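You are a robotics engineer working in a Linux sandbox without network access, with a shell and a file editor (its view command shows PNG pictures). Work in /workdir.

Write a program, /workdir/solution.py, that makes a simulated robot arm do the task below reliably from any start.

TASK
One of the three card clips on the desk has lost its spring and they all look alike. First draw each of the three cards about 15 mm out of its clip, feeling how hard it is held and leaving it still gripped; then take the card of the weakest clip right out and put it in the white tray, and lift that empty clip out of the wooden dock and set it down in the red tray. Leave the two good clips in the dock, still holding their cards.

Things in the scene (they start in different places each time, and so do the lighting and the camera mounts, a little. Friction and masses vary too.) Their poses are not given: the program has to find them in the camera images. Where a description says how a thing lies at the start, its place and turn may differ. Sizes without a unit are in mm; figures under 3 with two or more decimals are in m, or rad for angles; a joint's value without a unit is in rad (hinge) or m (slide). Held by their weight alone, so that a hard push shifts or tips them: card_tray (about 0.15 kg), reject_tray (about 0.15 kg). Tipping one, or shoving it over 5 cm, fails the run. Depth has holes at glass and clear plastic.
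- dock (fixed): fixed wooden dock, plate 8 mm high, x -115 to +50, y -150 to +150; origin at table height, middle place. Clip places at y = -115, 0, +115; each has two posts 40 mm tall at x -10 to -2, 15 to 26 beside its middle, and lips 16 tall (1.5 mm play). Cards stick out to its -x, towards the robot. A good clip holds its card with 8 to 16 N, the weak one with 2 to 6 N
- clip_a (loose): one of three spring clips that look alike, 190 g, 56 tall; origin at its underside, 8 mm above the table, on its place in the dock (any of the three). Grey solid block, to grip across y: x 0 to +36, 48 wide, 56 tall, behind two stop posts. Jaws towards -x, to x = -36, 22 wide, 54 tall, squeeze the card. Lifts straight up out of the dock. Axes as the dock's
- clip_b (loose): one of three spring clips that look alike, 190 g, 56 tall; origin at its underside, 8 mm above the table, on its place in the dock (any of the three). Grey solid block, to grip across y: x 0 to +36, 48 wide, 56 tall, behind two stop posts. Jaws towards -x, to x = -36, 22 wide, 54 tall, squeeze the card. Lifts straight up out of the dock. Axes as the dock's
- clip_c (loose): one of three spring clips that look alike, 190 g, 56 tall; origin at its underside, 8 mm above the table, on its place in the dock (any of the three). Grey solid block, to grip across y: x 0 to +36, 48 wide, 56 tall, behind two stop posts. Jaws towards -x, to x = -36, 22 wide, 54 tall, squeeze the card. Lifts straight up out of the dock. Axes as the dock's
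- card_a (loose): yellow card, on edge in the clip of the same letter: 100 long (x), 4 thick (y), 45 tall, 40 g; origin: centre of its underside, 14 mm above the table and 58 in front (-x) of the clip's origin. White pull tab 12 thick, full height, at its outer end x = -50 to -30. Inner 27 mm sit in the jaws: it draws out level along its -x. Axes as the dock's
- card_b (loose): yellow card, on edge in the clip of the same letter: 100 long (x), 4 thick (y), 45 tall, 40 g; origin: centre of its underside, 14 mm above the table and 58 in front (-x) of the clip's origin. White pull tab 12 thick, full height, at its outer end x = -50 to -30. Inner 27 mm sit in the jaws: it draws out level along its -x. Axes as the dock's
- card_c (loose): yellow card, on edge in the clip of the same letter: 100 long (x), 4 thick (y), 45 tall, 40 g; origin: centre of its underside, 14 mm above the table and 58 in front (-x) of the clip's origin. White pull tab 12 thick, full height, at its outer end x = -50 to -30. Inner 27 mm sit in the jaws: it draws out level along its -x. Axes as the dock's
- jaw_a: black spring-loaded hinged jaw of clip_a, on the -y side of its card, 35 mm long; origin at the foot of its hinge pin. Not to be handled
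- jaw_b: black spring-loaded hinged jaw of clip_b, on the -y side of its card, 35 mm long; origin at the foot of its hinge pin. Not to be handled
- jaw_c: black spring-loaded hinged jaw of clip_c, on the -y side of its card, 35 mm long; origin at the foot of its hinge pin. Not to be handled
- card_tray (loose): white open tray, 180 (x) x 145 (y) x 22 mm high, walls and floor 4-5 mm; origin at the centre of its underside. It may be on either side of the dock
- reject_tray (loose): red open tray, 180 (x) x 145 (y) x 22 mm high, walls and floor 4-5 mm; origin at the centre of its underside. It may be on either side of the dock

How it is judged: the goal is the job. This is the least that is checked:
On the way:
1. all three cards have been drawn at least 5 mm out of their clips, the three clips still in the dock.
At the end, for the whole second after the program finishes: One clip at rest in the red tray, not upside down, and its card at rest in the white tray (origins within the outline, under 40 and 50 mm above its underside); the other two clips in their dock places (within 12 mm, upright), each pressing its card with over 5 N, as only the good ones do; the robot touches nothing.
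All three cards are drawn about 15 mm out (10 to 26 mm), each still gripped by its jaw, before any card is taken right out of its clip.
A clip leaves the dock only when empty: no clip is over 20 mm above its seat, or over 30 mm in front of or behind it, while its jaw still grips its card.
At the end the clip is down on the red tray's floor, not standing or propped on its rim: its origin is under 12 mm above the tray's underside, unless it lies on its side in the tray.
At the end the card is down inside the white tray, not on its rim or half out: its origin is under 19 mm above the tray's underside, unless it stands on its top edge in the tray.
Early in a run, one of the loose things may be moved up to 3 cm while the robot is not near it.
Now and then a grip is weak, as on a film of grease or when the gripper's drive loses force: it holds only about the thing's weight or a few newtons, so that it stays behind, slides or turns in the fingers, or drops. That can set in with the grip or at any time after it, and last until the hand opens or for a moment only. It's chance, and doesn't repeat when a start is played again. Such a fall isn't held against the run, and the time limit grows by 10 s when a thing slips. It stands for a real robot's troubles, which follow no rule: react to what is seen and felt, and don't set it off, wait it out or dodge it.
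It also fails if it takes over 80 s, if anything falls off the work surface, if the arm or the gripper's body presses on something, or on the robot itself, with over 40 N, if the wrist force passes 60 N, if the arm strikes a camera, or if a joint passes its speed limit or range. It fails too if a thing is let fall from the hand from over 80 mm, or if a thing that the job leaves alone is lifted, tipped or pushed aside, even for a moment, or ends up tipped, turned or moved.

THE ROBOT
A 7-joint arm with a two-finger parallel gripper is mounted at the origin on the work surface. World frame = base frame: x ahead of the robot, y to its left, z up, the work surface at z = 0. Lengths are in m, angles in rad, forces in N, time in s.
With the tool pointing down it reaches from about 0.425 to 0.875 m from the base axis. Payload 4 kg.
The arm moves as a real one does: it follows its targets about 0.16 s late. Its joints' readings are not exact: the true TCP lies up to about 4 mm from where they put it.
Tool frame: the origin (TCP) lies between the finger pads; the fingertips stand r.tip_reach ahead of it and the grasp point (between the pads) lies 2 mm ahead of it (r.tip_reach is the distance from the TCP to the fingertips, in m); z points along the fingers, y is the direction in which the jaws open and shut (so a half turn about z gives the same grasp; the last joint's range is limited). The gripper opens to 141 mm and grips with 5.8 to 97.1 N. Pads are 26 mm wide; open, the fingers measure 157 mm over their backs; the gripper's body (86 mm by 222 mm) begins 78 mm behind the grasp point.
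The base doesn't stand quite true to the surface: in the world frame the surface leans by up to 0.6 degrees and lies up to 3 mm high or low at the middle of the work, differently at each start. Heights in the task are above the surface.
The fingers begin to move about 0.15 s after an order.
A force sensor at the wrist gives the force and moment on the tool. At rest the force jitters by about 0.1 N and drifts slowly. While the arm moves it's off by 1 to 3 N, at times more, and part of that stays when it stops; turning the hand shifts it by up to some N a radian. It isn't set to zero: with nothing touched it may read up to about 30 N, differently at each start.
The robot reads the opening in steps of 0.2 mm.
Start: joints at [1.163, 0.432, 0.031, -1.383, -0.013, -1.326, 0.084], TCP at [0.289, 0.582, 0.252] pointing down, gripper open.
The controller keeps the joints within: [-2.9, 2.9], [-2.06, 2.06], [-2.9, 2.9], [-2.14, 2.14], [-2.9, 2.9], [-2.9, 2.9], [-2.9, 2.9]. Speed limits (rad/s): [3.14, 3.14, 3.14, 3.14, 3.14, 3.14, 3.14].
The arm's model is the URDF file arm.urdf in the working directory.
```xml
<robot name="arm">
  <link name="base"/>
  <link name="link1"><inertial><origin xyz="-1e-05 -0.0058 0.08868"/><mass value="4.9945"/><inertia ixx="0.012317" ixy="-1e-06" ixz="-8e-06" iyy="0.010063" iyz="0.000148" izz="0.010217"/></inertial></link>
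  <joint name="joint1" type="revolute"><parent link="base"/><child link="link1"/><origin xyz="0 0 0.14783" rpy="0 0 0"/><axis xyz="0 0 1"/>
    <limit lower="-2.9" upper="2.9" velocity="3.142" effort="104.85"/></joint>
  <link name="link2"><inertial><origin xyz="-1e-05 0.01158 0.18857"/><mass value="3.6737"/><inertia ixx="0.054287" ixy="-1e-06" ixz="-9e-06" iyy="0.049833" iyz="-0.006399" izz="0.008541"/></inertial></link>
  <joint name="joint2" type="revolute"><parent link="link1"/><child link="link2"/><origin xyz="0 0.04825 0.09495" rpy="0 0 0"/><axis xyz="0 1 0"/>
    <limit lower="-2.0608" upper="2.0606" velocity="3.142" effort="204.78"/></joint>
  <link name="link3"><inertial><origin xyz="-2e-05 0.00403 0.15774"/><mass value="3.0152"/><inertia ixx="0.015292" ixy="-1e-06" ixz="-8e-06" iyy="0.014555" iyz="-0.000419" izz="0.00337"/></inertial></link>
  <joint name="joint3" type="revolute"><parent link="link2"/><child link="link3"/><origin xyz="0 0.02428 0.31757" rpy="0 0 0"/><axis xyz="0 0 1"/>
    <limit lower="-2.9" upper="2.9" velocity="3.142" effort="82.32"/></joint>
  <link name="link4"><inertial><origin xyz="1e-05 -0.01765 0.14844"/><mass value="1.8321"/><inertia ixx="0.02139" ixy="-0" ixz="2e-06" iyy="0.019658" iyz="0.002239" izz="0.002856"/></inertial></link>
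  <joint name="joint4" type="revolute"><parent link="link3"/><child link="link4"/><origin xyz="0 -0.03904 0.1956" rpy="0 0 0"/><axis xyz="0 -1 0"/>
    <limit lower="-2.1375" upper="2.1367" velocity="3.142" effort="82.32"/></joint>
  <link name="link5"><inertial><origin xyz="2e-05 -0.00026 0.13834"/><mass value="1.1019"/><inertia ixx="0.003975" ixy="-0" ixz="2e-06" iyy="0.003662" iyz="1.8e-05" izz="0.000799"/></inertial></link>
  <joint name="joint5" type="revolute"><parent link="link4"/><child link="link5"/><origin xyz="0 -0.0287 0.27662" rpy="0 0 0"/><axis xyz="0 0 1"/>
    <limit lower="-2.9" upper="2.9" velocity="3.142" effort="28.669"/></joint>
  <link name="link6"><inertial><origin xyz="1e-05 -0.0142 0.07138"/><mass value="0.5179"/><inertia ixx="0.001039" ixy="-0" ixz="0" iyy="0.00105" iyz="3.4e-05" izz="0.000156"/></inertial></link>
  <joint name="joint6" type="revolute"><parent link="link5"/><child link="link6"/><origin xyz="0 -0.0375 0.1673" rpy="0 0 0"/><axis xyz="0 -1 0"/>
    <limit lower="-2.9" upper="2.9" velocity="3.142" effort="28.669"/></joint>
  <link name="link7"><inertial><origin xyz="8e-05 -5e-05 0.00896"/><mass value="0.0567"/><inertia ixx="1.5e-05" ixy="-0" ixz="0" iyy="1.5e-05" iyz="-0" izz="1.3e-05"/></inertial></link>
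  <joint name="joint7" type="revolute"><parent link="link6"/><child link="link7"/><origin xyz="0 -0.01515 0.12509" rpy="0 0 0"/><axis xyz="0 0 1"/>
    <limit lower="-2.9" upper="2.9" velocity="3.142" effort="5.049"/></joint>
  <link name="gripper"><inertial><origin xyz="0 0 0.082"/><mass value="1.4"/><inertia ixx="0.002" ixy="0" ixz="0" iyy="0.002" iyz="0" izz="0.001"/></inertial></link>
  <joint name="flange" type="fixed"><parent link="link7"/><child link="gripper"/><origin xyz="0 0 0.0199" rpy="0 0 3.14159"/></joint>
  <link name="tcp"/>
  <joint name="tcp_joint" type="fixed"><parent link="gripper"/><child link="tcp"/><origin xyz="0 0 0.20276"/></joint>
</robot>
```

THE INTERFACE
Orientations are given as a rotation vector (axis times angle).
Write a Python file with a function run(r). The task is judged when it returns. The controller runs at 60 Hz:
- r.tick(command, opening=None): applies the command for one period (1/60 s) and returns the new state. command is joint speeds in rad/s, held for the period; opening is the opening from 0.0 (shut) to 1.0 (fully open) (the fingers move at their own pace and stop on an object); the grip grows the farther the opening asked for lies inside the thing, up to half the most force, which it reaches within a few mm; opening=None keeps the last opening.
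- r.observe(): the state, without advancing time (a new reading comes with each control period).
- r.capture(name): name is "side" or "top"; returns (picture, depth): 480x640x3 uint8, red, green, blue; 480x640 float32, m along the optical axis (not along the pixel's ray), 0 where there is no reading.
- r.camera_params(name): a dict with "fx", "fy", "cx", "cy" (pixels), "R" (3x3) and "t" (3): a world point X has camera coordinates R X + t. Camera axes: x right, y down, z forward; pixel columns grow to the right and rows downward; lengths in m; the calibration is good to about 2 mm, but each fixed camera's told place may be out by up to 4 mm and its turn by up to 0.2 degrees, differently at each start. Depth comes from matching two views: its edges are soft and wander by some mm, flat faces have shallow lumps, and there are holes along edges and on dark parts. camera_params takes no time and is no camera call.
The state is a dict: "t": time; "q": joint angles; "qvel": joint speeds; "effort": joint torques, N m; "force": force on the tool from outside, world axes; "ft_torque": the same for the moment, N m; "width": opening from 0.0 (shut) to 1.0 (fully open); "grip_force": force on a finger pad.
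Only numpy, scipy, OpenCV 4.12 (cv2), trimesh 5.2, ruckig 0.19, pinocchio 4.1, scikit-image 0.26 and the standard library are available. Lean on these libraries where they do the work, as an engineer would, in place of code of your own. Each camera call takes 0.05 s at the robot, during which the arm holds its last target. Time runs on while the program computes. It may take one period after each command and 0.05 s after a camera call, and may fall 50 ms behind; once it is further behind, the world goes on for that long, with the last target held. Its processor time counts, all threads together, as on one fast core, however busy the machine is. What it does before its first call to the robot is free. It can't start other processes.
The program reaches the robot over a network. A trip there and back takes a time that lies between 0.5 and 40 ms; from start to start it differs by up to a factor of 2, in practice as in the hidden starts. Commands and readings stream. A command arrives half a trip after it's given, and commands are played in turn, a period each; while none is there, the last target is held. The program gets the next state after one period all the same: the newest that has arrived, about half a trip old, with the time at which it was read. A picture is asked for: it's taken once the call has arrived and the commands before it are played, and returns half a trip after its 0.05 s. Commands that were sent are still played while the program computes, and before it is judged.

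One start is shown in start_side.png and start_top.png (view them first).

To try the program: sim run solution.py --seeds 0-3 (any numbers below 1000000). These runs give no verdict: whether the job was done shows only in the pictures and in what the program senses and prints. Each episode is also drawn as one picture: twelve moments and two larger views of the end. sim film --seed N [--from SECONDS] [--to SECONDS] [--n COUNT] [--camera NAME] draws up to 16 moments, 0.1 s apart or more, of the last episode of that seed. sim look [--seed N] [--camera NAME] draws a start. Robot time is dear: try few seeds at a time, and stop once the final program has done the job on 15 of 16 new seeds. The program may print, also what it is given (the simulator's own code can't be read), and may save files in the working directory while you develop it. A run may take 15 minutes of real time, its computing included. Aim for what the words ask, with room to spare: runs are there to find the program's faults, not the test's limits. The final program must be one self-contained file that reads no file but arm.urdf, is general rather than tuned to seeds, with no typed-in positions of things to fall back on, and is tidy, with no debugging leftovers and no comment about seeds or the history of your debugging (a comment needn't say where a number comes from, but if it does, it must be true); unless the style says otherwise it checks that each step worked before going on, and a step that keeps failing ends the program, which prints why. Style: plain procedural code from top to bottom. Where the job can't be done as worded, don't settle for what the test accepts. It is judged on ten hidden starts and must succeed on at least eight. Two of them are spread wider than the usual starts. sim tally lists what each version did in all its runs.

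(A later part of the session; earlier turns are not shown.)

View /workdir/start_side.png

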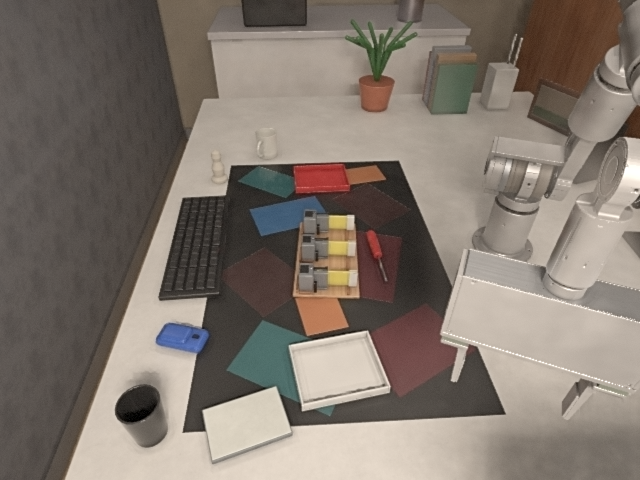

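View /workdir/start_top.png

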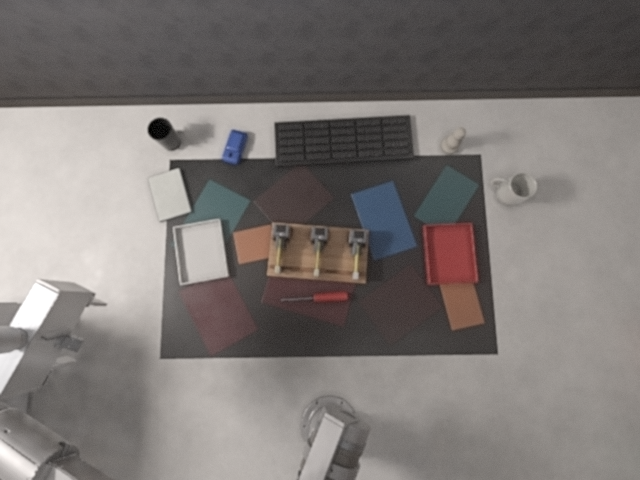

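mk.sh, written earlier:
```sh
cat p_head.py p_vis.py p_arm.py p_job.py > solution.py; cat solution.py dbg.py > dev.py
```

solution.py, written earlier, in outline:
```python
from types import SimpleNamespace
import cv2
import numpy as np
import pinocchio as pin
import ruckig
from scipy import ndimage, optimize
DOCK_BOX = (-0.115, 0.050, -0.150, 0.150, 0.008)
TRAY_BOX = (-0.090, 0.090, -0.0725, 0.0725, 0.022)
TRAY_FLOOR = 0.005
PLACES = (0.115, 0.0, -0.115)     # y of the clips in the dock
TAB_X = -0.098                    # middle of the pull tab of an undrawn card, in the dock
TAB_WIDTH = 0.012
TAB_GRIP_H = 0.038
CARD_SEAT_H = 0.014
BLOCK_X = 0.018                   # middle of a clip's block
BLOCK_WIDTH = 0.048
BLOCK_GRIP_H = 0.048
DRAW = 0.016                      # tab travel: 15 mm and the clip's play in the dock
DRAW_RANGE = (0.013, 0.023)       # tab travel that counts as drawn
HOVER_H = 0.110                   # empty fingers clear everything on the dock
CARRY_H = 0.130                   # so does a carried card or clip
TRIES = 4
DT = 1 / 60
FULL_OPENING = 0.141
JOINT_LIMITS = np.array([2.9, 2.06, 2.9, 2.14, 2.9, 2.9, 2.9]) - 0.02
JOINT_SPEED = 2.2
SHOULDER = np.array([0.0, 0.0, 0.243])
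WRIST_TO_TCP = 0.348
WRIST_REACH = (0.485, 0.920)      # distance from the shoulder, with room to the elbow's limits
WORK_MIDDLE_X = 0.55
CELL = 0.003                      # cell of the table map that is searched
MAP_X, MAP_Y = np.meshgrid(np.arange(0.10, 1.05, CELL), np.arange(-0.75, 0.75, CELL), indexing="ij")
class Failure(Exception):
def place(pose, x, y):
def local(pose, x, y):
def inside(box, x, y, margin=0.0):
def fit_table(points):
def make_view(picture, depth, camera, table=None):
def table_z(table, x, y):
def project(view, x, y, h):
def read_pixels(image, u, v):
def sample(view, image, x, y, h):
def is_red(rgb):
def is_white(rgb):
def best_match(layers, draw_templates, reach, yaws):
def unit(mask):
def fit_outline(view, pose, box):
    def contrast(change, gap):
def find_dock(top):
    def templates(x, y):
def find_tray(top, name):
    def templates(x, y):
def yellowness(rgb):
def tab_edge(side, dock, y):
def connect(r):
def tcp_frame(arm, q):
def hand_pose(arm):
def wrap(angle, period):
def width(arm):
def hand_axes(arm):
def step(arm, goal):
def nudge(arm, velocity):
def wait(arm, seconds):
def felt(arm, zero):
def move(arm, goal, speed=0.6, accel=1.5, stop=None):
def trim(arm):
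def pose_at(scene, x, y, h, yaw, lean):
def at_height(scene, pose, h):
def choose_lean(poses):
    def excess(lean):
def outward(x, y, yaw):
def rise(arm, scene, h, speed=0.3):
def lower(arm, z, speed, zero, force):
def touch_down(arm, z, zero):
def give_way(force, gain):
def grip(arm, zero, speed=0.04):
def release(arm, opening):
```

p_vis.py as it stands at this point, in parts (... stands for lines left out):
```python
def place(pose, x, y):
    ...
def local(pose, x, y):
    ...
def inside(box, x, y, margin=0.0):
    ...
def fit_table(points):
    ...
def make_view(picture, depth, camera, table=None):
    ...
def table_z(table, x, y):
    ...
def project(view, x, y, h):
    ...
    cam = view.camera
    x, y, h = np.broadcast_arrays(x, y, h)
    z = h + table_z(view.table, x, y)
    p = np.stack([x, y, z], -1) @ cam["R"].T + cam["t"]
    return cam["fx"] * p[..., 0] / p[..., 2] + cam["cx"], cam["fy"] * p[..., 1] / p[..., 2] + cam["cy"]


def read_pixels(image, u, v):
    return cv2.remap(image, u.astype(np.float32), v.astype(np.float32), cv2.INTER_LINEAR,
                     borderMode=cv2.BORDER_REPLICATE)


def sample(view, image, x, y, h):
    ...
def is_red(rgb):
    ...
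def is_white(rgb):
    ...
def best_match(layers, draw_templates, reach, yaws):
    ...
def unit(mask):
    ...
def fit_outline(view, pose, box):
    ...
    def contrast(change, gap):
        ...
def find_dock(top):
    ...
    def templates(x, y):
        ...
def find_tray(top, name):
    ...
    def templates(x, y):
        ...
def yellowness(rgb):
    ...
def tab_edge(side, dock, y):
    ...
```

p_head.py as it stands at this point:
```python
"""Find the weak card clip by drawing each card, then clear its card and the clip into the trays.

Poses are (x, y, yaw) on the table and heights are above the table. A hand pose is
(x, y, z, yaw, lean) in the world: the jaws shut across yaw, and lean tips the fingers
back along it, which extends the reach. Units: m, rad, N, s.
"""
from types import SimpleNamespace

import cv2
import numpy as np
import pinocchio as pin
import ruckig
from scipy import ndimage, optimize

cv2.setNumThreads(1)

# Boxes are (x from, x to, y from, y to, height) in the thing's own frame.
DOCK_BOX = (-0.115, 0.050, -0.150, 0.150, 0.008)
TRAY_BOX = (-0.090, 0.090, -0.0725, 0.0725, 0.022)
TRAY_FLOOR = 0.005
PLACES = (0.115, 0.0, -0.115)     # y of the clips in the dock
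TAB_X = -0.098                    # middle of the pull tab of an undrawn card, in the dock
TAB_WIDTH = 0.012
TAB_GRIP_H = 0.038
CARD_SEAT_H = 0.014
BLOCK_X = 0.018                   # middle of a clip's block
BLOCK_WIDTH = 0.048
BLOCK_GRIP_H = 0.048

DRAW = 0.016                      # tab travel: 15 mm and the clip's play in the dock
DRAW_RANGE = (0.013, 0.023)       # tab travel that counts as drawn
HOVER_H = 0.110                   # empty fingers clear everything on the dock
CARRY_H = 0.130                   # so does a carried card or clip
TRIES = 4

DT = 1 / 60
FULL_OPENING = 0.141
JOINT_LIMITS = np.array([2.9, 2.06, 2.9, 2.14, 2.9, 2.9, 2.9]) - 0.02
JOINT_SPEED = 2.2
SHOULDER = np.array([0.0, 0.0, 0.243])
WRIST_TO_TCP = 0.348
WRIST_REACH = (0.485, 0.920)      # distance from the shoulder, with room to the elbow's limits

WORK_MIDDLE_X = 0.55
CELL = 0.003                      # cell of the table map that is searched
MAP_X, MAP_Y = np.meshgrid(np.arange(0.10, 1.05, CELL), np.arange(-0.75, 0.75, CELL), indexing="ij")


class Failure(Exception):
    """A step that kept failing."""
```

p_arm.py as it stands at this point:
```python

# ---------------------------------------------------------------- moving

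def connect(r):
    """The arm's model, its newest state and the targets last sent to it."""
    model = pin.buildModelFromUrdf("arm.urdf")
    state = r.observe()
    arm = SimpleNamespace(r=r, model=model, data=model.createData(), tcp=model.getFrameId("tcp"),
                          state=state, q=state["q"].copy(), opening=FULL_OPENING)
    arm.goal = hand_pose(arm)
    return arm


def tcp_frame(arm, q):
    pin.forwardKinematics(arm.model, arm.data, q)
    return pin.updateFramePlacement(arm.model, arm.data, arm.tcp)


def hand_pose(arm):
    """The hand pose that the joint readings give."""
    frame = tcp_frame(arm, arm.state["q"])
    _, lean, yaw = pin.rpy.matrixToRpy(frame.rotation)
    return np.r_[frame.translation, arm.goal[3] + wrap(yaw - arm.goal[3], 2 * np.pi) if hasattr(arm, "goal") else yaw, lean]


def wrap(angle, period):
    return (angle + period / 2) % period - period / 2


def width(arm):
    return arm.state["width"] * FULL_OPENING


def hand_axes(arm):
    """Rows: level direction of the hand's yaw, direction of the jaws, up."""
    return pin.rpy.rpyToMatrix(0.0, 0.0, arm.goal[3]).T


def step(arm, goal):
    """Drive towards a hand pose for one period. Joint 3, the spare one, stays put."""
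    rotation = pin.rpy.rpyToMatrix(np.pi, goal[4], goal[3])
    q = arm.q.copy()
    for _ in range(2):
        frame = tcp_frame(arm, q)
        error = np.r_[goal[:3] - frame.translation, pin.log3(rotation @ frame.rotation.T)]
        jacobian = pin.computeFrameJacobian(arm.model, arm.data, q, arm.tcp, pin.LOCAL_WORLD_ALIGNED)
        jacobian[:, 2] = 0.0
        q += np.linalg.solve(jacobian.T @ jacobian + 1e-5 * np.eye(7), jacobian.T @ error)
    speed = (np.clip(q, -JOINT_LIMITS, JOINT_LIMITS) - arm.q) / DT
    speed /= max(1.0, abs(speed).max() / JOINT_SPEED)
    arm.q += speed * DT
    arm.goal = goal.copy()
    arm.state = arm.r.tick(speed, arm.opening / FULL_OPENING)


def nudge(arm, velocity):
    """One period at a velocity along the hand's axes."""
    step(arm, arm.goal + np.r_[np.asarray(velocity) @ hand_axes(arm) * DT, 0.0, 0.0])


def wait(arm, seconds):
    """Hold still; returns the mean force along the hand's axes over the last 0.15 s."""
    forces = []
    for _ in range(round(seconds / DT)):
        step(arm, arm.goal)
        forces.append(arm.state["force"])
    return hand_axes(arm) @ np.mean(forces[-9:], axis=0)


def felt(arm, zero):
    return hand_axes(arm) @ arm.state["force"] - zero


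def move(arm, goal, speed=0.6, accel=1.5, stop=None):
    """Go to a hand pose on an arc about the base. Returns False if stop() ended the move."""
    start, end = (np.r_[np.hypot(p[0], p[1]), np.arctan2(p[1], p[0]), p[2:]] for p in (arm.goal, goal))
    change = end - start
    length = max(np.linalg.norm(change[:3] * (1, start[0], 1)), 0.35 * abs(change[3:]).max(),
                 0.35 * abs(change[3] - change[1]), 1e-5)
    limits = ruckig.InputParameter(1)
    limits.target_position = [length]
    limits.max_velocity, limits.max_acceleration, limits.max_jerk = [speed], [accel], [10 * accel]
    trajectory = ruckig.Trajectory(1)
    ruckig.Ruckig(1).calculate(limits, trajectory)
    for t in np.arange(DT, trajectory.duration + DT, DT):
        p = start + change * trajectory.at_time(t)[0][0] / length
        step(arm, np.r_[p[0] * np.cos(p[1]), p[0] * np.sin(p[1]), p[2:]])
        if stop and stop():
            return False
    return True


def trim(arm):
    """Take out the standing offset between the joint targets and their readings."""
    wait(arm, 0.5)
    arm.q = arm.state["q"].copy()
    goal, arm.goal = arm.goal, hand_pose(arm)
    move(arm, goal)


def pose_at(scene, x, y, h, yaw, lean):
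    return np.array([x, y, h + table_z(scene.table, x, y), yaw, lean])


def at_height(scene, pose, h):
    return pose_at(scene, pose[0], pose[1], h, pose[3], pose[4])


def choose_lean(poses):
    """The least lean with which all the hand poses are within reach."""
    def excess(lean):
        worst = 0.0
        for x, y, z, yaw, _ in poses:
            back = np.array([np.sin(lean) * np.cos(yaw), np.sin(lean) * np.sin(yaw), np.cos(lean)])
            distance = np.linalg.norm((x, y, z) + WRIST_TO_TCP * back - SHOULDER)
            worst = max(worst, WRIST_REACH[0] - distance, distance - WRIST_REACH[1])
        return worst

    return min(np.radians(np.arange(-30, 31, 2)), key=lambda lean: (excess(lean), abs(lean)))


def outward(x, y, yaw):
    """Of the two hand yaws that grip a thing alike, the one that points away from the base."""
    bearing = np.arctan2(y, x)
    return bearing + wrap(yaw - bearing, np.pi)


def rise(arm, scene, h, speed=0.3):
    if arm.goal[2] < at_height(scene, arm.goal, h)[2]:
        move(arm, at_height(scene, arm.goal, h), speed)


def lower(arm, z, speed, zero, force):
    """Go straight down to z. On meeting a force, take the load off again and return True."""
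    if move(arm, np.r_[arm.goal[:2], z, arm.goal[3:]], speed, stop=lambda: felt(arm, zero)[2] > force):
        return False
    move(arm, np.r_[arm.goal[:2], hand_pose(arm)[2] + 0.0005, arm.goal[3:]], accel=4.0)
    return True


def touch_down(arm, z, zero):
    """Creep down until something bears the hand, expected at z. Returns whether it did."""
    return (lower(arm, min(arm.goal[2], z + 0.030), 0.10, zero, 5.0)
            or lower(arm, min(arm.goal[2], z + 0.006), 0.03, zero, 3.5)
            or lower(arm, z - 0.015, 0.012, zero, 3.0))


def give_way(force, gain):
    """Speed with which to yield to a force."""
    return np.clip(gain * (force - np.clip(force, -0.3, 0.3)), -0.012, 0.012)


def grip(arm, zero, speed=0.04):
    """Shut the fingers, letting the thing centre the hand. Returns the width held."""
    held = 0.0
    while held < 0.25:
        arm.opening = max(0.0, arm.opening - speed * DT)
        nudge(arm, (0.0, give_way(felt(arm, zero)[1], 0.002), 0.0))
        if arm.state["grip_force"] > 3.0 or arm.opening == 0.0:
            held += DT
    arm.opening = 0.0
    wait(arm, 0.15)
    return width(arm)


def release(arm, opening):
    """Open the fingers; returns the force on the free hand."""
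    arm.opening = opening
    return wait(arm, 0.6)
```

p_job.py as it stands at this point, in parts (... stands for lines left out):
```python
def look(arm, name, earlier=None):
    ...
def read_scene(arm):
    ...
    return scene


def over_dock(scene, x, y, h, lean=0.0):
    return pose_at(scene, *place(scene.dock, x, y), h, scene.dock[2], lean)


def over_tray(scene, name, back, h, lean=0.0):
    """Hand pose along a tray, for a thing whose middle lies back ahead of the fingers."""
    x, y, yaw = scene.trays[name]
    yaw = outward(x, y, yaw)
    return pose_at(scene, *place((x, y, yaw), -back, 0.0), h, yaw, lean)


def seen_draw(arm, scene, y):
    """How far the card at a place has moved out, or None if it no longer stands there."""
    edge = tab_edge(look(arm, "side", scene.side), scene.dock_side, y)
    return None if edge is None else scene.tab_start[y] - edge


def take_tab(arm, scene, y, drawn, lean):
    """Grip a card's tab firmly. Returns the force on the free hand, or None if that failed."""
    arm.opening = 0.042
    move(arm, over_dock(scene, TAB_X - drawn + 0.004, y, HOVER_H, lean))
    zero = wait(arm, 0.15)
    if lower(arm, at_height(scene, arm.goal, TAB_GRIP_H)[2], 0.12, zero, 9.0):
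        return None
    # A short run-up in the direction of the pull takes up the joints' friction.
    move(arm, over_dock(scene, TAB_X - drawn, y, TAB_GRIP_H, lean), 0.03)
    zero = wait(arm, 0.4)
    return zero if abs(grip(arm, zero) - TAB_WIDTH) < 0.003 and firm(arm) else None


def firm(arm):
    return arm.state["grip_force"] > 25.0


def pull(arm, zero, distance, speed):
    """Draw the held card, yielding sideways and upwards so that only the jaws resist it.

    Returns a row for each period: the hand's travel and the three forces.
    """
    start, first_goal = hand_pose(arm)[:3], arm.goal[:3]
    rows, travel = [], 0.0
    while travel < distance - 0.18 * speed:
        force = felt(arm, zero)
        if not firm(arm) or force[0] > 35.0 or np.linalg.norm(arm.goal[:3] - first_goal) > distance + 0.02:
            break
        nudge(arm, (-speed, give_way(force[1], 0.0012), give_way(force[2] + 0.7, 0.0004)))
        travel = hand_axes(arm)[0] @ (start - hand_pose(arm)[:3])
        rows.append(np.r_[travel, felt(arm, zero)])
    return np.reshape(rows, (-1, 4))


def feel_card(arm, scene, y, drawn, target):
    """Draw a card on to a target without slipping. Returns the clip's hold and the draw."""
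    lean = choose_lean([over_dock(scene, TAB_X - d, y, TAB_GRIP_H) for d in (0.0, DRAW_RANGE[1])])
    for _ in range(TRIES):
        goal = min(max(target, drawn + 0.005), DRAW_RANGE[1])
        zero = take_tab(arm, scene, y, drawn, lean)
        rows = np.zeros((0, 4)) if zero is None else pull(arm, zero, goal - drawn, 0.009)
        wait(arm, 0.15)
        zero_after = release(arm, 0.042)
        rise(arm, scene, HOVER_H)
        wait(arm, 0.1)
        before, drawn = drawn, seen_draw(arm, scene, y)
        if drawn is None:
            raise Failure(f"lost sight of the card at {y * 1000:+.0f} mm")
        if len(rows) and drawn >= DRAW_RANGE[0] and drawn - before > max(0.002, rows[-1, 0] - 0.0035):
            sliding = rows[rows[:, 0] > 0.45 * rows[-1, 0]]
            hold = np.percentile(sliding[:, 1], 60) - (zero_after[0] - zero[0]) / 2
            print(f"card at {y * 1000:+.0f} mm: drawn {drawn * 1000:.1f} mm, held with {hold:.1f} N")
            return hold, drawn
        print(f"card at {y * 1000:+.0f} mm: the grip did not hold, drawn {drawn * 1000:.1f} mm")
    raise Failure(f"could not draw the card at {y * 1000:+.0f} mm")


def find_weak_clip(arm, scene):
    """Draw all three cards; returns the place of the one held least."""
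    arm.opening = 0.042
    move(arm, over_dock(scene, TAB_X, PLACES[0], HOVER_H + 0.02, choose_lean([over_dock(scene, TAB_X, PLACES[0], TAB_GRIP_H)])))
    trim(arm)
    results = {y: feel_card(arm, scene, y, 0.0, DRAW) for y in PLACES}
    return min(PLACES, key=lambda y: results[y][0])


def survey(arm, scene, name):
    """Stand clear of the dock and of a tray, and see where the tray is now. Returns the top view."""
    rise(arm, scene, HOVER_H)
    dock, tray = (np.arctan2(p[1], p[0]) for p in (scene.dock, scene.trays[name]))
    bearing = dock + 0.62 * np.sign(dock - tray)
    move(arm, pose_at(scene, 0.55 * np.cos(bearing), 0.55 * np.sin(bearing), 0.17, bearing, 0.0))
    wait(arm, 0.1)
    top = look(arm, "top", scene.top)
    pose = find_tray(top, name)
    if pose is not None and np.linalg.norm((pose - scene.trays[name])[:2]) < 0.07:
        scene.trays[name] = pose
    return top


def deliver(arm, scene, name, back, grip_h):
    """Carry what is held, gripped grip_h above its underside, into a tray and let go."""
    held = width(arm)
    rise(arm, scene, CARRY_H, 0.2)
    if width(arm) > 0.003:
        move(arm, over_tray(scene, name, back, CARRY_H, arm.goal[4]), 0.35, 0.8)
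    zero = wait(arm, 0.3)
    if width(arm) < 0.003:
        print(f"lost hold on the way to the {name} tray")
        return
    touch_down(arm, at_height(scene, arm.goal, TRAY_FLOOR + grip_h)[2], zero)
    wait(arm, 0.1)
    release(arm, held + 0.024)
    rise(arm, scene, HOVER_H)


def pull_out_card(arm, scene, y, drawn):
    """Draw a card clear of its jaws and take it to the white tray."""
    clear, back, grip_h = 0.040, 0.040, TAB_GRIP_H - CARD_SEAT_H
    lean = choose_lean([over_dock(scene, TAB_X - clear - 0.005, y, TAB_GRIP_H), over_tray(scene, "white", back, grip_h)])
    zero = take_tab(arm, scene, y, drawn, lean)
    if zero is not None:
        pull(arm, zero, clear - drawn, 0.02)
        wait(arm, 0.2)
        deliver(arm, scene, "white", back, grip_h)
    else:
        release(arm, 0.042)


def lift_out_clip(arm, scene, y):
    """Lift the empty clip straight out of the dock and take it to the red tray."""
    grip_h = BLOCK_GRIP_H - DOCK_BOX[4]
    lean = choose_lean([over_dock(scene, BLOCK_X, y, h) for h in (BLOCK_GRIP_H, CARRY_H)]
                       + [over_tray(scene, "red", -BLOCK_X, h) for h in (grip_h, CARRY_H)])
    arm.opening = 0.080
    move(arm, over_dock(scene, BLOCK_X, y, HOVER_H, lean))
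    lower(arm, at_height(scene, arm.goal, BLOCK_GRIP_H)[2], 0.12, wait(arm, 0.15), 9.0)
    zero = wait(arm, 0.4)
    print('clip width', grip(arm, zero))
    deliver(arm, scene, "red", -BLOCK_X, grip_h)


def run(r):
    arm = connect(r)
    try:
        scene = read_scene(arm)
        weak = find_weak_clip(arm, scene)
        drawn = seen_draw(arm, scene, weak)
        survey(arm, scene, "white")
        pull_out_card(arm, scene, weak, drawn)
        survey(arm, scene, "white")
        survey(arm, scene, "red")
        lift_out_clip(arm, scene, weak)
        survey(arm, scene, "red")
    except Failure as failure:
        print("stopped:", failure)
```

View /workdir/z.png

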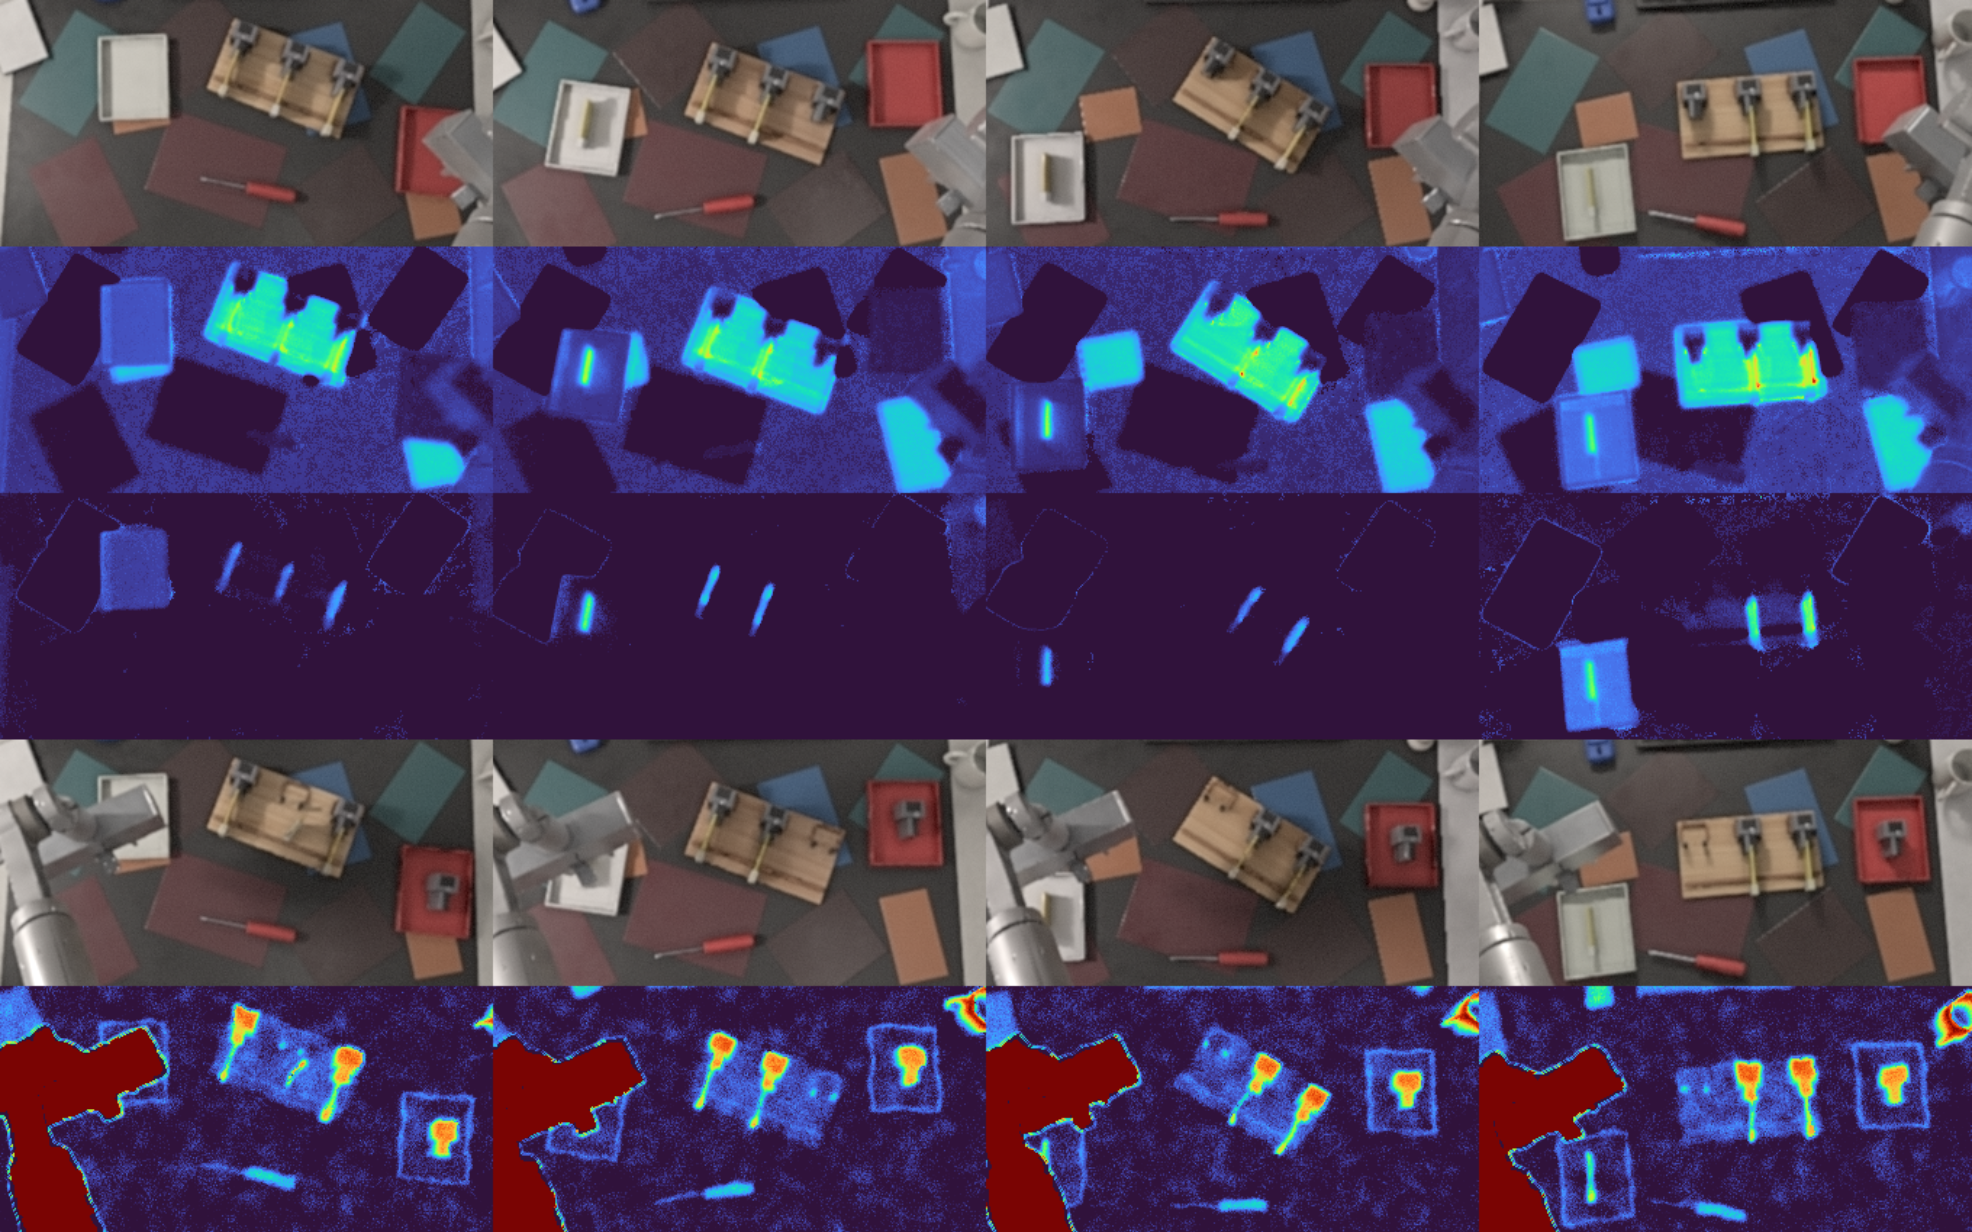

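```bash
cd /workdir; python - <<'E'
s=open('p_vis.py').read()
s=s.replace('''def read_pixels(''','''def unproject(view, u, v, h):
    """Table coordinates of pixels that show points at a height."""
    cam = view.camera
    eye = -cam["R"].T @ cam["t"]
    rays = np.c_[(u - cam["cx"]) / cam["fx"], (v - cam["cy"]) / cam["fy"], np.ones(len(u))] @ cam["R"]
    along = (h + table_z(view.table, *eye[:2]) - eye[2]) / (rays[:, 2] - rays[:, :2] @ view.table[:2])
    return eye[0] + along * rays[:, 0], eye[1] + along * rays[:, 1]


def read_pixels(''')
s=s.rstrip('\n')+'''


def hidden(top, tray):
    """Whether the arm is in the way of seeing a tray."""
    x, y = place(tray, *np.mgrid[-0.11:0.11:0.01, -0.09:0.09:0.01])
    return (sample(top, top.height, x, y, 0.01) > 0.15).any()


def on_good_clips(scene, weak, x, y):
    """Which table points belong to the two good clips or their cards."""
    x, y = local(scene.dock_top, x, y)
    across = np.min([abs(y - p) for p in PLACES if p != weak], axis=0)
    return (inside((-0.135, 0, 0, 0.007), x, across, 0.006) | inside((-0.036, 0, 0, 0.013), x, across, 0.006)
            | inside((-0.010, 0.036, 0, 0.026), x, across, 0.006))


def support_height(scene, x, y):
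    """Height of the dock's plate, a tray's floor or the table at a point."""
    if inside(DOCK_BOX, *local(scene.dock_top, x, y)):
        return DOCK_BOX[4]
    return TRAY_FLOOR if any(inside(TRAY_BOX, *local(tray, x, y)) for tray in scene.trays.values()) else 0.0


def near_job(scene, x, y):
    """Which table points are within a fall's distance of the dock and the trays."""
    spots = np.array([scene.dock, *scene.trays.values()])
    radii, bearings = np.hypot(spots[:, 0], spots[:, 1]), np.arctan2(spots[:, 1], spots[:, 0])
    return inside((radii.min(), radii.max(), 0, 0), np.hypot(x, y), 0.0, 0.22) & inside(
        (bearings.min(), bearings.max(), 0, 0), np.arctan2(y, x), 0.0, 0.4)


def largest_patch(mask):
    labels, count = ndimage.label(mask)
    return labels == 1 + np.bincount(labels.ravel())[1:].argmax() if count else mask


def find_card(top, scene, weak):
    """Pose of the yellow part of the weak clip's card and whether it lies flat, or None."""
    rgb = cv2.blur(top.rgb, (2, 2))
    tint = (2 * rgb[..., 1] - rgb[..., 0] - rgb[..., 2]) / (rgb.max(-1) + 20)
    stands_out = cv2.morphologyEx(np.maximum(tint, -0.04), cv2.MORPH_TOPHAT, np.ones((29, 29)))
    mask = (stands_out > 0.06) & (yellowness(rgb) > 0.13) & (top.height < 0.11)
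    v, u = np.nonzero(mask)
    x, y = unproject(top, u, v, np.maximum(top.height[v, u], 0.0))
    mask[v, u] = near_job(scene, x, y) & ~on_good_clips(scene, weak, x, y)
    v, u = np.nonzero(largest_patch(mask))
    if len(u) < 25:
        return None
    points = np.c_[unproject(top, u, v, np.median(top.height[v, u]))]
    spread, axes = np.linalg.eigh(np.cov(points.T))
    pose = np.r_[points.mean(0), np.arctan2(axes[1, 1], axes[0, 1])]
    return SimpleNamespace(pose=pose, flat=np.sqrt(12 * spread[0]) > 0.028)


def find_clip(top, scene, weak):
    """Pose of the block of the weak clip and the way it rests, or None."""
    height, at_start = (sample(view, view.height, MAP_X, MAP_Y, 0.05) for view in (top, scene.top))
    clutter = (at_start > 0.03) & ~inside(DOCK_BOX, *local(scene.dock_top, MAP_X, MAP_Y), 0.02)
    other = cv2.dilate((clutter | (height > 0.11)).astype(np.uint8), np.ones((7, 7))) > 0
    other |= on_good_clips(scene, weak, MAP_X, MAP_Y) | ~near_job(scene, MAP_X, MAP_Y)
    patch = largest_patch(ndimage.binary_opening((height > 0.03) & ~other, np.ones((5, 5))))
    if patch.sum() * CELL ** 2 < 0.0012:
        return None
    i, j = np.round(ndimage.center_of_mass(patch)).astype(int)
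    floor = support_height(scene, MAP_X[i, j], MAP_Y[i, j])
    shape = np.where(ndimage.binary_dilation(patch, iterations=3), height - floor, 0.0).astype(np.float32)
    window = cv2.getRectSubPix(shape, (57, 57), (float(j), float(i)))
    gx, gy = np.mgrid[-21:22, -21:22] * CELL
    fits = []
    for rest, boxes in CLIP_SHAPES.items():
        for yaw in np.radians(np.arange(0, 360, 8)):
            x, y = local((0, 0, yaw), gx, gy)
            model = np.max([inside(box, x, y) * box[4] for box in boxes], axis=0).astype(np.float32)
            misfit = cv2.matchTemplate(window, cv2.GaussianBlur(model, (0, 0), 1.0), cv2.TM_SQDIFF)
            a, b = np.unravel_index(misfit.argmin(), misfit.shape)
            fits.append((misfit[a, b], rest, MAP_X[i, j] + (a - 7) * CELL, MAP_Y[i, j] + (b - 7) * CELL, yaw))
    _, rest, *pose = min(fits)
    return SimpleNamespace(pose=np.array(pose), rest=rest, top=np.percentile(height[patch], 70))


def in_tray(tray, pose, boxes, margin):
    """Whether a thing made of boxes lies inside a tray, a margin in from its outline."""
    x, y = np.array([(x, y) for box in boxes for x in box[:2] for y in box[2:4]]).T
    return inside(TRAY_BOX, *local(tray, *place(pose, x, y)), -margin).all()


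def height_under_fingers(top, pose, opening):
    """Height of the tallest thing on which the open fingers would come down."""
    x, y = np.meshgrid(np.linspace(-0.015, 0.015, 7), np.outer((-1, 1), opening / 2 + np.linspace(0, 0.012, 4)))
    tallest = 0.0
    for h in (0.0, 0.02, 0.04, 0.06):
        seen = sample(top, top.height, *place(pose, x, y), h)
        tallest = max(tallest, np.percentile(np.where(seen < h + 0.02, seen, 0.0), 90) if h == 0 else
                      np.percentile(np.where(abs(seen - h) < 0.012, seen, 0.0), 90))
    return tallest

'''
a=s.index("    tallest = 0.0"); s=s[:a]+'''    return np.percentile(sample(top, top.height, *place(pose, x, y), 0.02), 90)

'''
open('p_vis.py','w').write(s)

s=open('p_head.py').read()
s=s.replace('''BLOCK_GRIP_H = 0.048
''','''BLOCK_GRIP_H = 0.048
CLIP_SHAPES = {                   # block and jaws about the block's middle, for each way to rest
    "upright": ((-0.018, 0.018, -0.024, 0.024, 0.056), (-0.054, -0.018, -0.011, 0.011, 0.054)),
    "on its side": ((-0.018, 0.018, -0.028, 0.028, 0.048), (-0.054, -0.018, -0.027, 0.027, 0.035)),
    "on its back": ((-0.028, 0.028, -0.024, 0.024, 0.036), (-0.027, 0.027, -0.011, 0.011, 0.072)),
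}
''').replace("BLOCK_WIDTH = 0.048\n","")
open('p_head.py','w').write(s)

s=open('p_arm.py').read()
s=s.replace('''    return np.r_[frame.translation, arm.goal[3] + wrap(yaw - arm.goal[3], 2 * np.pi) if hasattr(arm, "goal") else yaw, lean]''','''    return np.r_[frame.translation, yaw, lean]''')
a=s.index('def trim'); b=s.index('def pose_at')
s=s[:a]+'''def settle(arm):
    """Come to rest and take out any standing offset from the goal. Returns the force at rest."""
    zero = wait(arm, 0.4)
    if np.linalg.norm(hand_pose(arm)[:3] - arm.goal[:3]) > 0.002:
        arm.q = arm.state["q"].copy()
        zero = wait(arm, 0.5)
    return zero


'''+s[b:]
a=s.index('def lower'); b=s.index('def give_way')
s=s[:a]+'''def lower(arm, z, speed, zero, force):
    """Go straight down to z. On meeting a force, take the load off again and return True."""
    if move(arm, np.r_[arm.goal[:2], z, arm.goal[3:]], speed, stop=lambda: felt(arm, zero)[2] > force):
        return False
    step(arm, np.r_[arm.goal[:2], hand_pose(arm)[2] + 0.0015, arm.goal[3:]])
    wait(arm, 0.25)
    return True


def touch_down(arm, z, zero):
    """Go down until something bears the hand, expected at z. Returns whether it did."""
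    lower(arm, min(arm.goal[2], z + 0.007), 0.05, zero, 4.0)
    return lower(arm, z - 0.018, 0.012, zero, 3.0)


'''+s[b:]
s=s.replace('''def release(''','''def firm(arm):
    """Whether the fingers press hard on something."""
    return arm.state["grip_force"] > 25.0 and width(arm) > 0.002


def release(''').replace("def grip(arm, zero, speed=0.04):","def grip(arm, zero):").replace("arm.opening - speed * DT","arm.opening - 0.045 * DT")
open('p_arm.py','w').write(s)

s=open('p_job.py').read()
s=s[:s.index('def take_tab')]+'''def take_tab(arm, scene, y, drawn, lean):
    """Grip a card's tab firmly. Returns the force on the free hand, or None if that failed."""
    arm.opening = TAB_OPENING
    move(arm, over_dock(scene, TAB_X - drawn + 0.004, y, HOVER_H, lean))
    if lower(arm, at_height(scene, arm.goal, TAB_GRIP_H)[2], 0.12, wait(arm, 0.15), 9.0):
        return None
    # A short run-up in the direction of the pull takes up the joints' friction.
    move(arm, over_dock(scene, TAB_X - drawn, y, TAB_GRIP_H, lean), 0.03)
    zero = settle(arm)
    return zero if abs(grip(arm, zero) - TAB_WIDTH) < 0.003 and firm(arm) else None


def pull(arm, zero, distance, speed):
    """Draw the held card, yielding sideways and upwards so that only the jaws resist it.

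    Stops early if the grip fades. Returns the hand's travel and the pull for each period.
    """
    start, first_goal = hand_pose(arm)[:3], arm.goal[:3]
    rows, travel = [], 0.0
    while travel < distance - ARM_LAG * speed:
        force = felt(arm, zero)
        if not firm(arm) or force[0] > 35.0 or np.linalg.norm(arm.goal[:3] - first_goal) > distance + 0.02:
            break
        nudge(arm, (-speed, give_way(force[1], 0.0012), give_way(force[2] + 0.7, 0.0004)))
        travel = hand_axes(arm)[0] @ (start - hand_pose(arm)[:3])
        rows.append((travel, felt(arm, zero)[0]))
    wait(arm, 0.15)
    return np.reshape(rows, (-1, 2)).T


def feel_card(arm, scene, y, drawn):
    """Draw a card on by a pull that doesn't slip. Returns how hard it's held and how far it's out."""
    lean = choose_lean([over_dock(scene, TAB_X - d, y, TAB_GRIP_H) for d in (0.0, DRAW_RANGE[1])])
    for _ in range(TRIES):
        goal = min(max(DRAW, drawn + 0.005), DRAW_RANGE[1])
        zero = take_tab(arm, scene, y, drawn, lean)
        travel, force = ((), ()) if zero is None else pull(arm, zero, goal - drawn, 0.009)
        zero_after = release(arm, TAB_OPENING)
        rise(arm, scene, HOVER_H)
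        before, drawn = drawn, seen_draw(arm, scene, y)
        if drawn is None:
            raise Failure(f"lost sight of the {PLACE_NAMES[y]} card")
        followed = len(travel) > 0 and drawn - before > max(0.002, travel[-1] - 0.0035)
        if followed and drawn >= DRAW_RANGE[0]:
            hold = np.percentile(force[travel >= 0.45 * travel[-1]], 70) - (zero_after[0] - zero[0]) / 2
            print(f"{PLACE_NAMES[y]} card: drawn {drawn * 1000:.1f} mm, pull {hold:.1f} N")
            return hold, drawn
        print(f"{PLACE_NAMES[y]} card: the grip didn't hold, drawn {drawn * 1000:.1f} mm so far")
    raise Failure(f"couldn't draw the {PLACE_NAMES[y]} card")


def find_weak_clip(arm, scene):
    """Draw all three cards. Returns the place of the one held least and how far it's out."""
    # Ending far from the white tray leaves that tray in view.
    order = sorted(PLACES, reverse=bool(local(scene.dock, *scene.trays["white"][:2])[1] > 0))
    results = {y: feel_card(arm, scene, y, 0.0) for y in order}
    weak, runner_up, _ = sorted(results, key=results.get)
    if results[runner_up][0] - results[weak][0] < 1.0:
        print("two cards feel alike: feeling them again")
        for y in (weak, runner_up):
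            hold, drawn = feel_card(arm, scene, y, results[y][1])
            results[y] = ((hold + results[y][0]) / 2, drawn)
        weak = min(results, key=results.get)
    print(f"the {PLACE_NAMES[weak]} clip is the weak one")
    return weak, results[weak][1]


def stand_clear(arm, scene, name, angle=0.62):
    """Move out of the view of the dock and of a tray. Returns the top view."""
    rise(arm, scene, HOVER_H)
    dock, tray = (np.arctan2(p[1], p[0]) for p in (scene.dock, scene.trays[name]))
    bearing = dock + angle * np.sign(dock - tray)
    move(arm, pose_at(scene, 0.55 * np.cos(bearing), 0.55 * np.sin(bearing), 0.17, bearing, 0.0), 0.7)
    wait(arm, 0.1)
    return look(arm, "top", scene.top)


def update_tray(top, scene, name):
    """See where a tray is now, as it may have been moved."""
    pose = find_tray(top, name)
    if pose is not None and np.linalg.norm((pose - scene.trays[name])[:2]) < 0.07:
        scene.trays[name] = pose


def check_tray(arm, scene, name):
    top = look(arm, "top", scene.top)
    update_tray(stand_clear(arm, scene, name) if hidden(top, scene.trays[name]) else top, scene, name)


def search(arm, scene, name, find, weak):
    """Look for the card or the clip that is bound for a tray. Returns the top view and the find."""
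    for angle in (0.62, 1.1, -1.3):
        top = stand_clear(arm, scene, name, angle)
        if not hidden(top, scene.trays[name]):
            update_tray(top, scene, name)
        found = find(top, scene, weak)
        if found is not None:
            return top, found
    raise Failure(f"can't see what is bound for the {name} tray")


def deliver(arm, scene, name, ahead, grip_h):
    """Set the held thing down in a tray. Its middle is ahead of the TCP, its underside grip_h below."""
    rise(arm, scene, CARRY_H, 0.15)
    if width(arm) > 0.002:
        move(arm, over_tray(scene, name, ahead, CARRY_H, arm.goal[4]), 0.35, 0.8)
    zero = wait(arm, 0.3)
    held = width(arm)
    if held < 0.002:
        print(f"lost hold on the way to the {name} tray")
        return
    touch_down(arm, at_height(scene, arm.goal, TRAY_FLOOR + grip_h)[2], zero)
    release(arm, held + 0.024)
    rise(arm, scene, HOVER_H)


def pull_out_card(arm, scene, y, drawn):
    """Draw a card clear of its jaws and take it to the white tray."""
    clear, ahead, grip_h = 0.043, 0.040, TAB_GRIP_H - CARD_SEAT_H
    lean = choose_lean([over_dock(scene, TAB_X - clear - 0.005, y, TAB_GRIP_H),
                        over_tray(scene, "white", ahead, grip_h)])
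    for _ in range(TRIES):
        zero = take_tab(arm, scene, y, drawn, lean)
        if zero is not None:
            pull(arm, zero, clear - drawn, 0.025)
        if zero is not None and firm(arm):
            deliver(arm, scene, "white", ahead, grip_h)
            return
        print("the grip on the card didn't hold")
        release(arm, TAB_OPENING)
        rise(arm, scene, HOVER_H)
        drawn = seen_draw(arm, scene, y)
        if drawn is None or drawn > CARD_IN_JAWS:
            return


def pick_up_card(arm, scene, top, card, attempt):
    """Grip a loose card across its length, where the fingers have most room, and deliver it."""
    x, y, yaw = card.pose
    pose = (x, y, outward(x, y, yaw))
    opening = 0.068 if card.flat else 0.036
    spots = sorted((0.0, -0.015, 0.015, -0.03, 0.03), key=lambda along: 0.1 * abs(along) + height_under_fingers(
        top, (*place(pose, along, 0.0), pose[2]), opening))
    along = spots[attempt % 3]
    x, y = place(pose, along, 0.0)
    grip_h = arm.r.tip_reach
    low = pose_at(scene, x, y, support_height(scene, x, y) + grip_h, pose[2], 0.0)
    low[4] = choose_lean([low, over_tray(scene, "white", -along, grip_h)])
    arm.opening = opening
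    move(arm, at_height(scene, low, HOVER_H))
    touch_down(arm, low[2], wait(arm, 0.3))
    grip(arm, wait(arm, 0.15))
    if firm(arm):
        deliver(arm, scene, "white", -along, grip_h)
    else:
        release(arm, opening)


def clear_card(arm, scene, weak, drawn):
    """Get the weak clip's card into the white tray, wherever it ends up on the way."""
    check_tray(arm, scene, "white")
    pull_out_card(arm, scene, weak, drawn)
    for attempt in range(TRIES + 1):
        top = look(arm, "top", scene.top)
        if not hidden(top, scene.trays["red"]):
            update_tray(top, scene, "red")
        top, card = search(arm, scene, "white", find_card, weak)
        half = 0.0225 if card.flat else 0.0
        if in_tray(scene.trays["white"], card.pose, [(-0.045, 0.045, -half, half)], 0.002):
            print("the card is in the white tray")
            return
        if attempt == TRIES:
            break
        x, y = local(scene.dock_top, *card.pose[:2])
        drawn = None
        if not card.flat and abs(y - weak) < 0.012 and x > TAB_X - 0.01:
            move(arm, over_dock(scene, TAB_X, weak, HOVER_H + 0.03))
            drawn = seen_draw(arm, scene, weak)
        if drawn is not None and drawn < CARD_IN_JAWS:
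            print("the card stayed in its clip")
            pull_out_card(arm, scene, weak, drawn)
        else:
            print("the card lies loose: picking it up")
            pick_up_card(arm, scene, top, card, attempt)
    raise Failure("couldn't get the card into the white tray")


def pick_up_clip(arm, scene, pose, rest, h):
    """Grip the clip's block at a height, lift it straight up and take it to the red tray."""
    block, jaws = CLIP_SHAPES[rest]
    x, y, yaw = pose
    hand = pose_at(scene, x, y, h, outward(x, y, yaw), 0.0)
    ahead = (min(block[0], jaws[0]) + block[1]) / 2 * np.cos(hand[3] - yaw)
    grip_h = h - support_height(scene, x, y)
    hand[4] = choose_lean([hand, at_height(scene, hand, CARRY_H)]
                          + [over_tray(scene, "red", ahead, height) for height in (grip_h, CARRY_H)])
    arm.opening = opening = 2 * block[3] + 0.032
    move(arm, at_height(scene, hand, HOVER_H))
    lower(arm, hand[2], 0.06, wait(arm, 0.2), 5.0)
    grip(arm, settle(arm))
    if firm(arm):
        deliver(arm, scene, "red", ahead, grip_h)
    else:
        print("the grip on the clip didn't hold")
        release(arm, opening)


def clear_clip(arm, scene, weak):
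    """Get the empty clip into the red tray, wherever it ends up on the way. Returns the last view."""
    seat = np.r_[place(scene.dock, BLOCK_X, weak), scene.dock[2]]
    grasp = (seat, "upright", BLOCK_GRIP_H)
    for _ in range(TRIES):
        pick_up_clip(arm, scene, *grasp)
        top, clip = search(arm, scene, "red", find_clip, weak)
        if in_tray(scene.trays["red"], clip.pose, CLIP_SHAPES[clip.rest], 0.003):
            print(f"the clip is in the red tray, {clip.rest}")
            return top
        if np.linalg.norm(np.subtract(local(scene.dock_top, *clip.pose[:2]), (BLOCK_X, weak))) < 0.006:
            print("the clip stayed in the dock")
            grasp = (seat, "upright", BLOCK_GRIP_H)
        else:
            print(f"the clip lies loose, {clip.rest}: picking it up")
            block, jaws = CLIP_SHAPES[clip.rest]
            grasp = (clip.pose, clip.rest, clip.top - max(0.0, jaws[4] - block[4]) - 0.016)
    raise Failure("couldn't get the clip into the red tray")


def check_good_clips(top, scene, weak):
    """See that the blocks of the two good clips and their cards still stand in the dock."""
    for y in set(PLACES) - {weak}:
        for x_range, least in (((0.01, 0.026), 0.045), ((-0.13, -0.06), 0.025)):
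            x, across = np.meshgrid(np.linspace(*x_range, 15), np.linspace(-0.006, 0.006, 5))
            if sample(top, top.height, *place(scene.dock_top, x, y + across), 0.06).max() < least:
                raise Failure(f"the {PLACE_NAMES[y]} clip or its card is out of place")


def run(r):
    arm = connect(r)
    try:
        scene = read_scene(arm)
        weak, drawn = find_weak_clip(arm, scene)
        clear_card(arm, scene, weak, drawn)
        top = clear_clip(arm, scene, weak)
        check_good_clips(top, scene, weak)
        print("done")
    except Failure as failure:
        print("stopped:", failure)
'''
s=s.replace('''def over_tray(scene, name, back, h, lean=0.0):
    """Hand pose along a tray, for a thing whose middle lies back ahead of the fingers."""''','''def over_tray(scene, name, ahead, h, lean=0.0):
    """Hand pose along a tray that centres a thing whose middle is ahead of the TCP."""''').replace("-back, 0.0), h","-ahead, 0.0), h")
s=s.replace('''    edge = tab_edge(look''','''    wait(arm, 0.1)
    edge = tab_edge(look''')
open('p_job.py','w').write(s)
s=open('p_head.py').read()
s=s.replace("TAB_X =",'PLACE_NAMES = dict(zip(PLACES, ("left", "middle", "right")))\nTAB_X =').replace("TAB_GRIP_H =","TAB_OPENING = 0.042\nTAB_GRIP_H =").replace("BLOCK_X =","CARD_IN_JAWS = 0.027\nBLOCK_X =").replace("FULL_OPENING =","ARM_LAG = 0.18                    # with the network's share\nFULL_OPENING =")
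open('p_head.py','w').write(s)
E
sh mk.sh; cat > t5.py <<'E'
from solution import *; import pickle,glob,time
np.set_printoptions(precision=3,suppress=True,linewidth=200)
for f,w in zip(sorted(glob.glob('data/r_*'))[:4],(0.,-.115,.115,.115)):
    dock,L,V,sc=pickle.load(open(f,'rb'))
    for n,t,v in V: v.rgb=v.rgb.astype(np.float32)
    tops=[v for n,t,v in V if n=='top']
    t=time.process_time()
    for k in (1,2): 
        c=find_card(tops[k],sc,w); print(c and (np.r_[local(sc.dock_top,*c.pose[:2])],np.r_[local(sc.trays['white'],*c.pose[:2])],c.pose[2],c.flat))
    t1=time.process_time()
    for k in (3,4):
        c=find_clip(tops[k],sc,w); print(c and (np.r_[local(sc.dock_top,*c.pose[:2])],np.r_[local(sc.trays['red'],*c.pose[:2])],c.pose[2]-dock[2],c.rest,c.top))
    print(t1-t,time.process_time()-t1); check_good_clips(tops[4],sc,w)
E
OMP_NUM_THREADS=1 python t5.py
```

```text
(array([-0.059, -0.006]), array([-0.04 , -0.322]), np.float64(2.7837789436578224), np.False_)
(array([-0.058, -0.006]), array([-0.04 , -0.323]), np.float64(2.7774965128326072), np.False_)
(array([ 0.018, -0.002]), array([0.162, 0.321]), np.float64(6.3464833535909335), 'upright', np.float32(0.0586891))
(array([-0.057, -0.349]), array([ 0.015, -0.002]), np.float64(6.486109693750479), 'upright', np.float32(0.057609282))
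0.09421005100000002 0.13431102400000006
(array([-0.061, -0.121]), array([ 0.05 , -0.471]), np.float64(2.747606169096768), np.False_)
(array([-0.199,  0.332]), array([0.014, 0.002]), np.float64(3.012963622511585), np.False_)
(array([ 0.016, -0.118]), array([-0.038,  0.168]), np.float64(6.228215849515811), 'upright', np.float32(0.058830004))
(array([ 0.128, -0.259]), array([ 0.018, -0.002]), np.float64(6.507468529834903), 'upright', np.float32(0.056268696))
0.08046194200000001 0.12912530899999997
(array([-0.06 ,  0.115]), array([ 0.178, -0.327]), np.float64(2.55791834577683), np.False_)
(array([-0.388,  0.282]), array([ 0.005, -0.002]), np.float64(-3.102069056669595), np.False_)
(array([0.018, 0.113]), array([0.106, 0.391]), np.float64(6.264567911063304), 'upright', np.float32(0.06071581))
(array([ 0.15, -0.27]), array([ 0.013, -0.003]), np.float64(6.683446931541943), 'upright', np.float32(0.056738462))
0.07986790099999985 0.12618432700000004
(array([-0.063,  0.113]), array([ 0.096, -0.227]), np.float64(-3.0942652579988223), np.False_)
(array([-0.164,  0.341]), array([0.006, 0.006]), np.float64(-3.022170226102983), np.False_)
(array([0.017, 0.116]), array([0.027, 0.422]), np.float64(0.07635384100044712), 'upright', np.float32(0.06123492))
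(array([-0.015, -0.297]), array([0.016, 0.008]), np.float64(0.07635384100044712), 'upright', np.float32(0.05588469))
0.07964153200000013 0.12232912399999996
```

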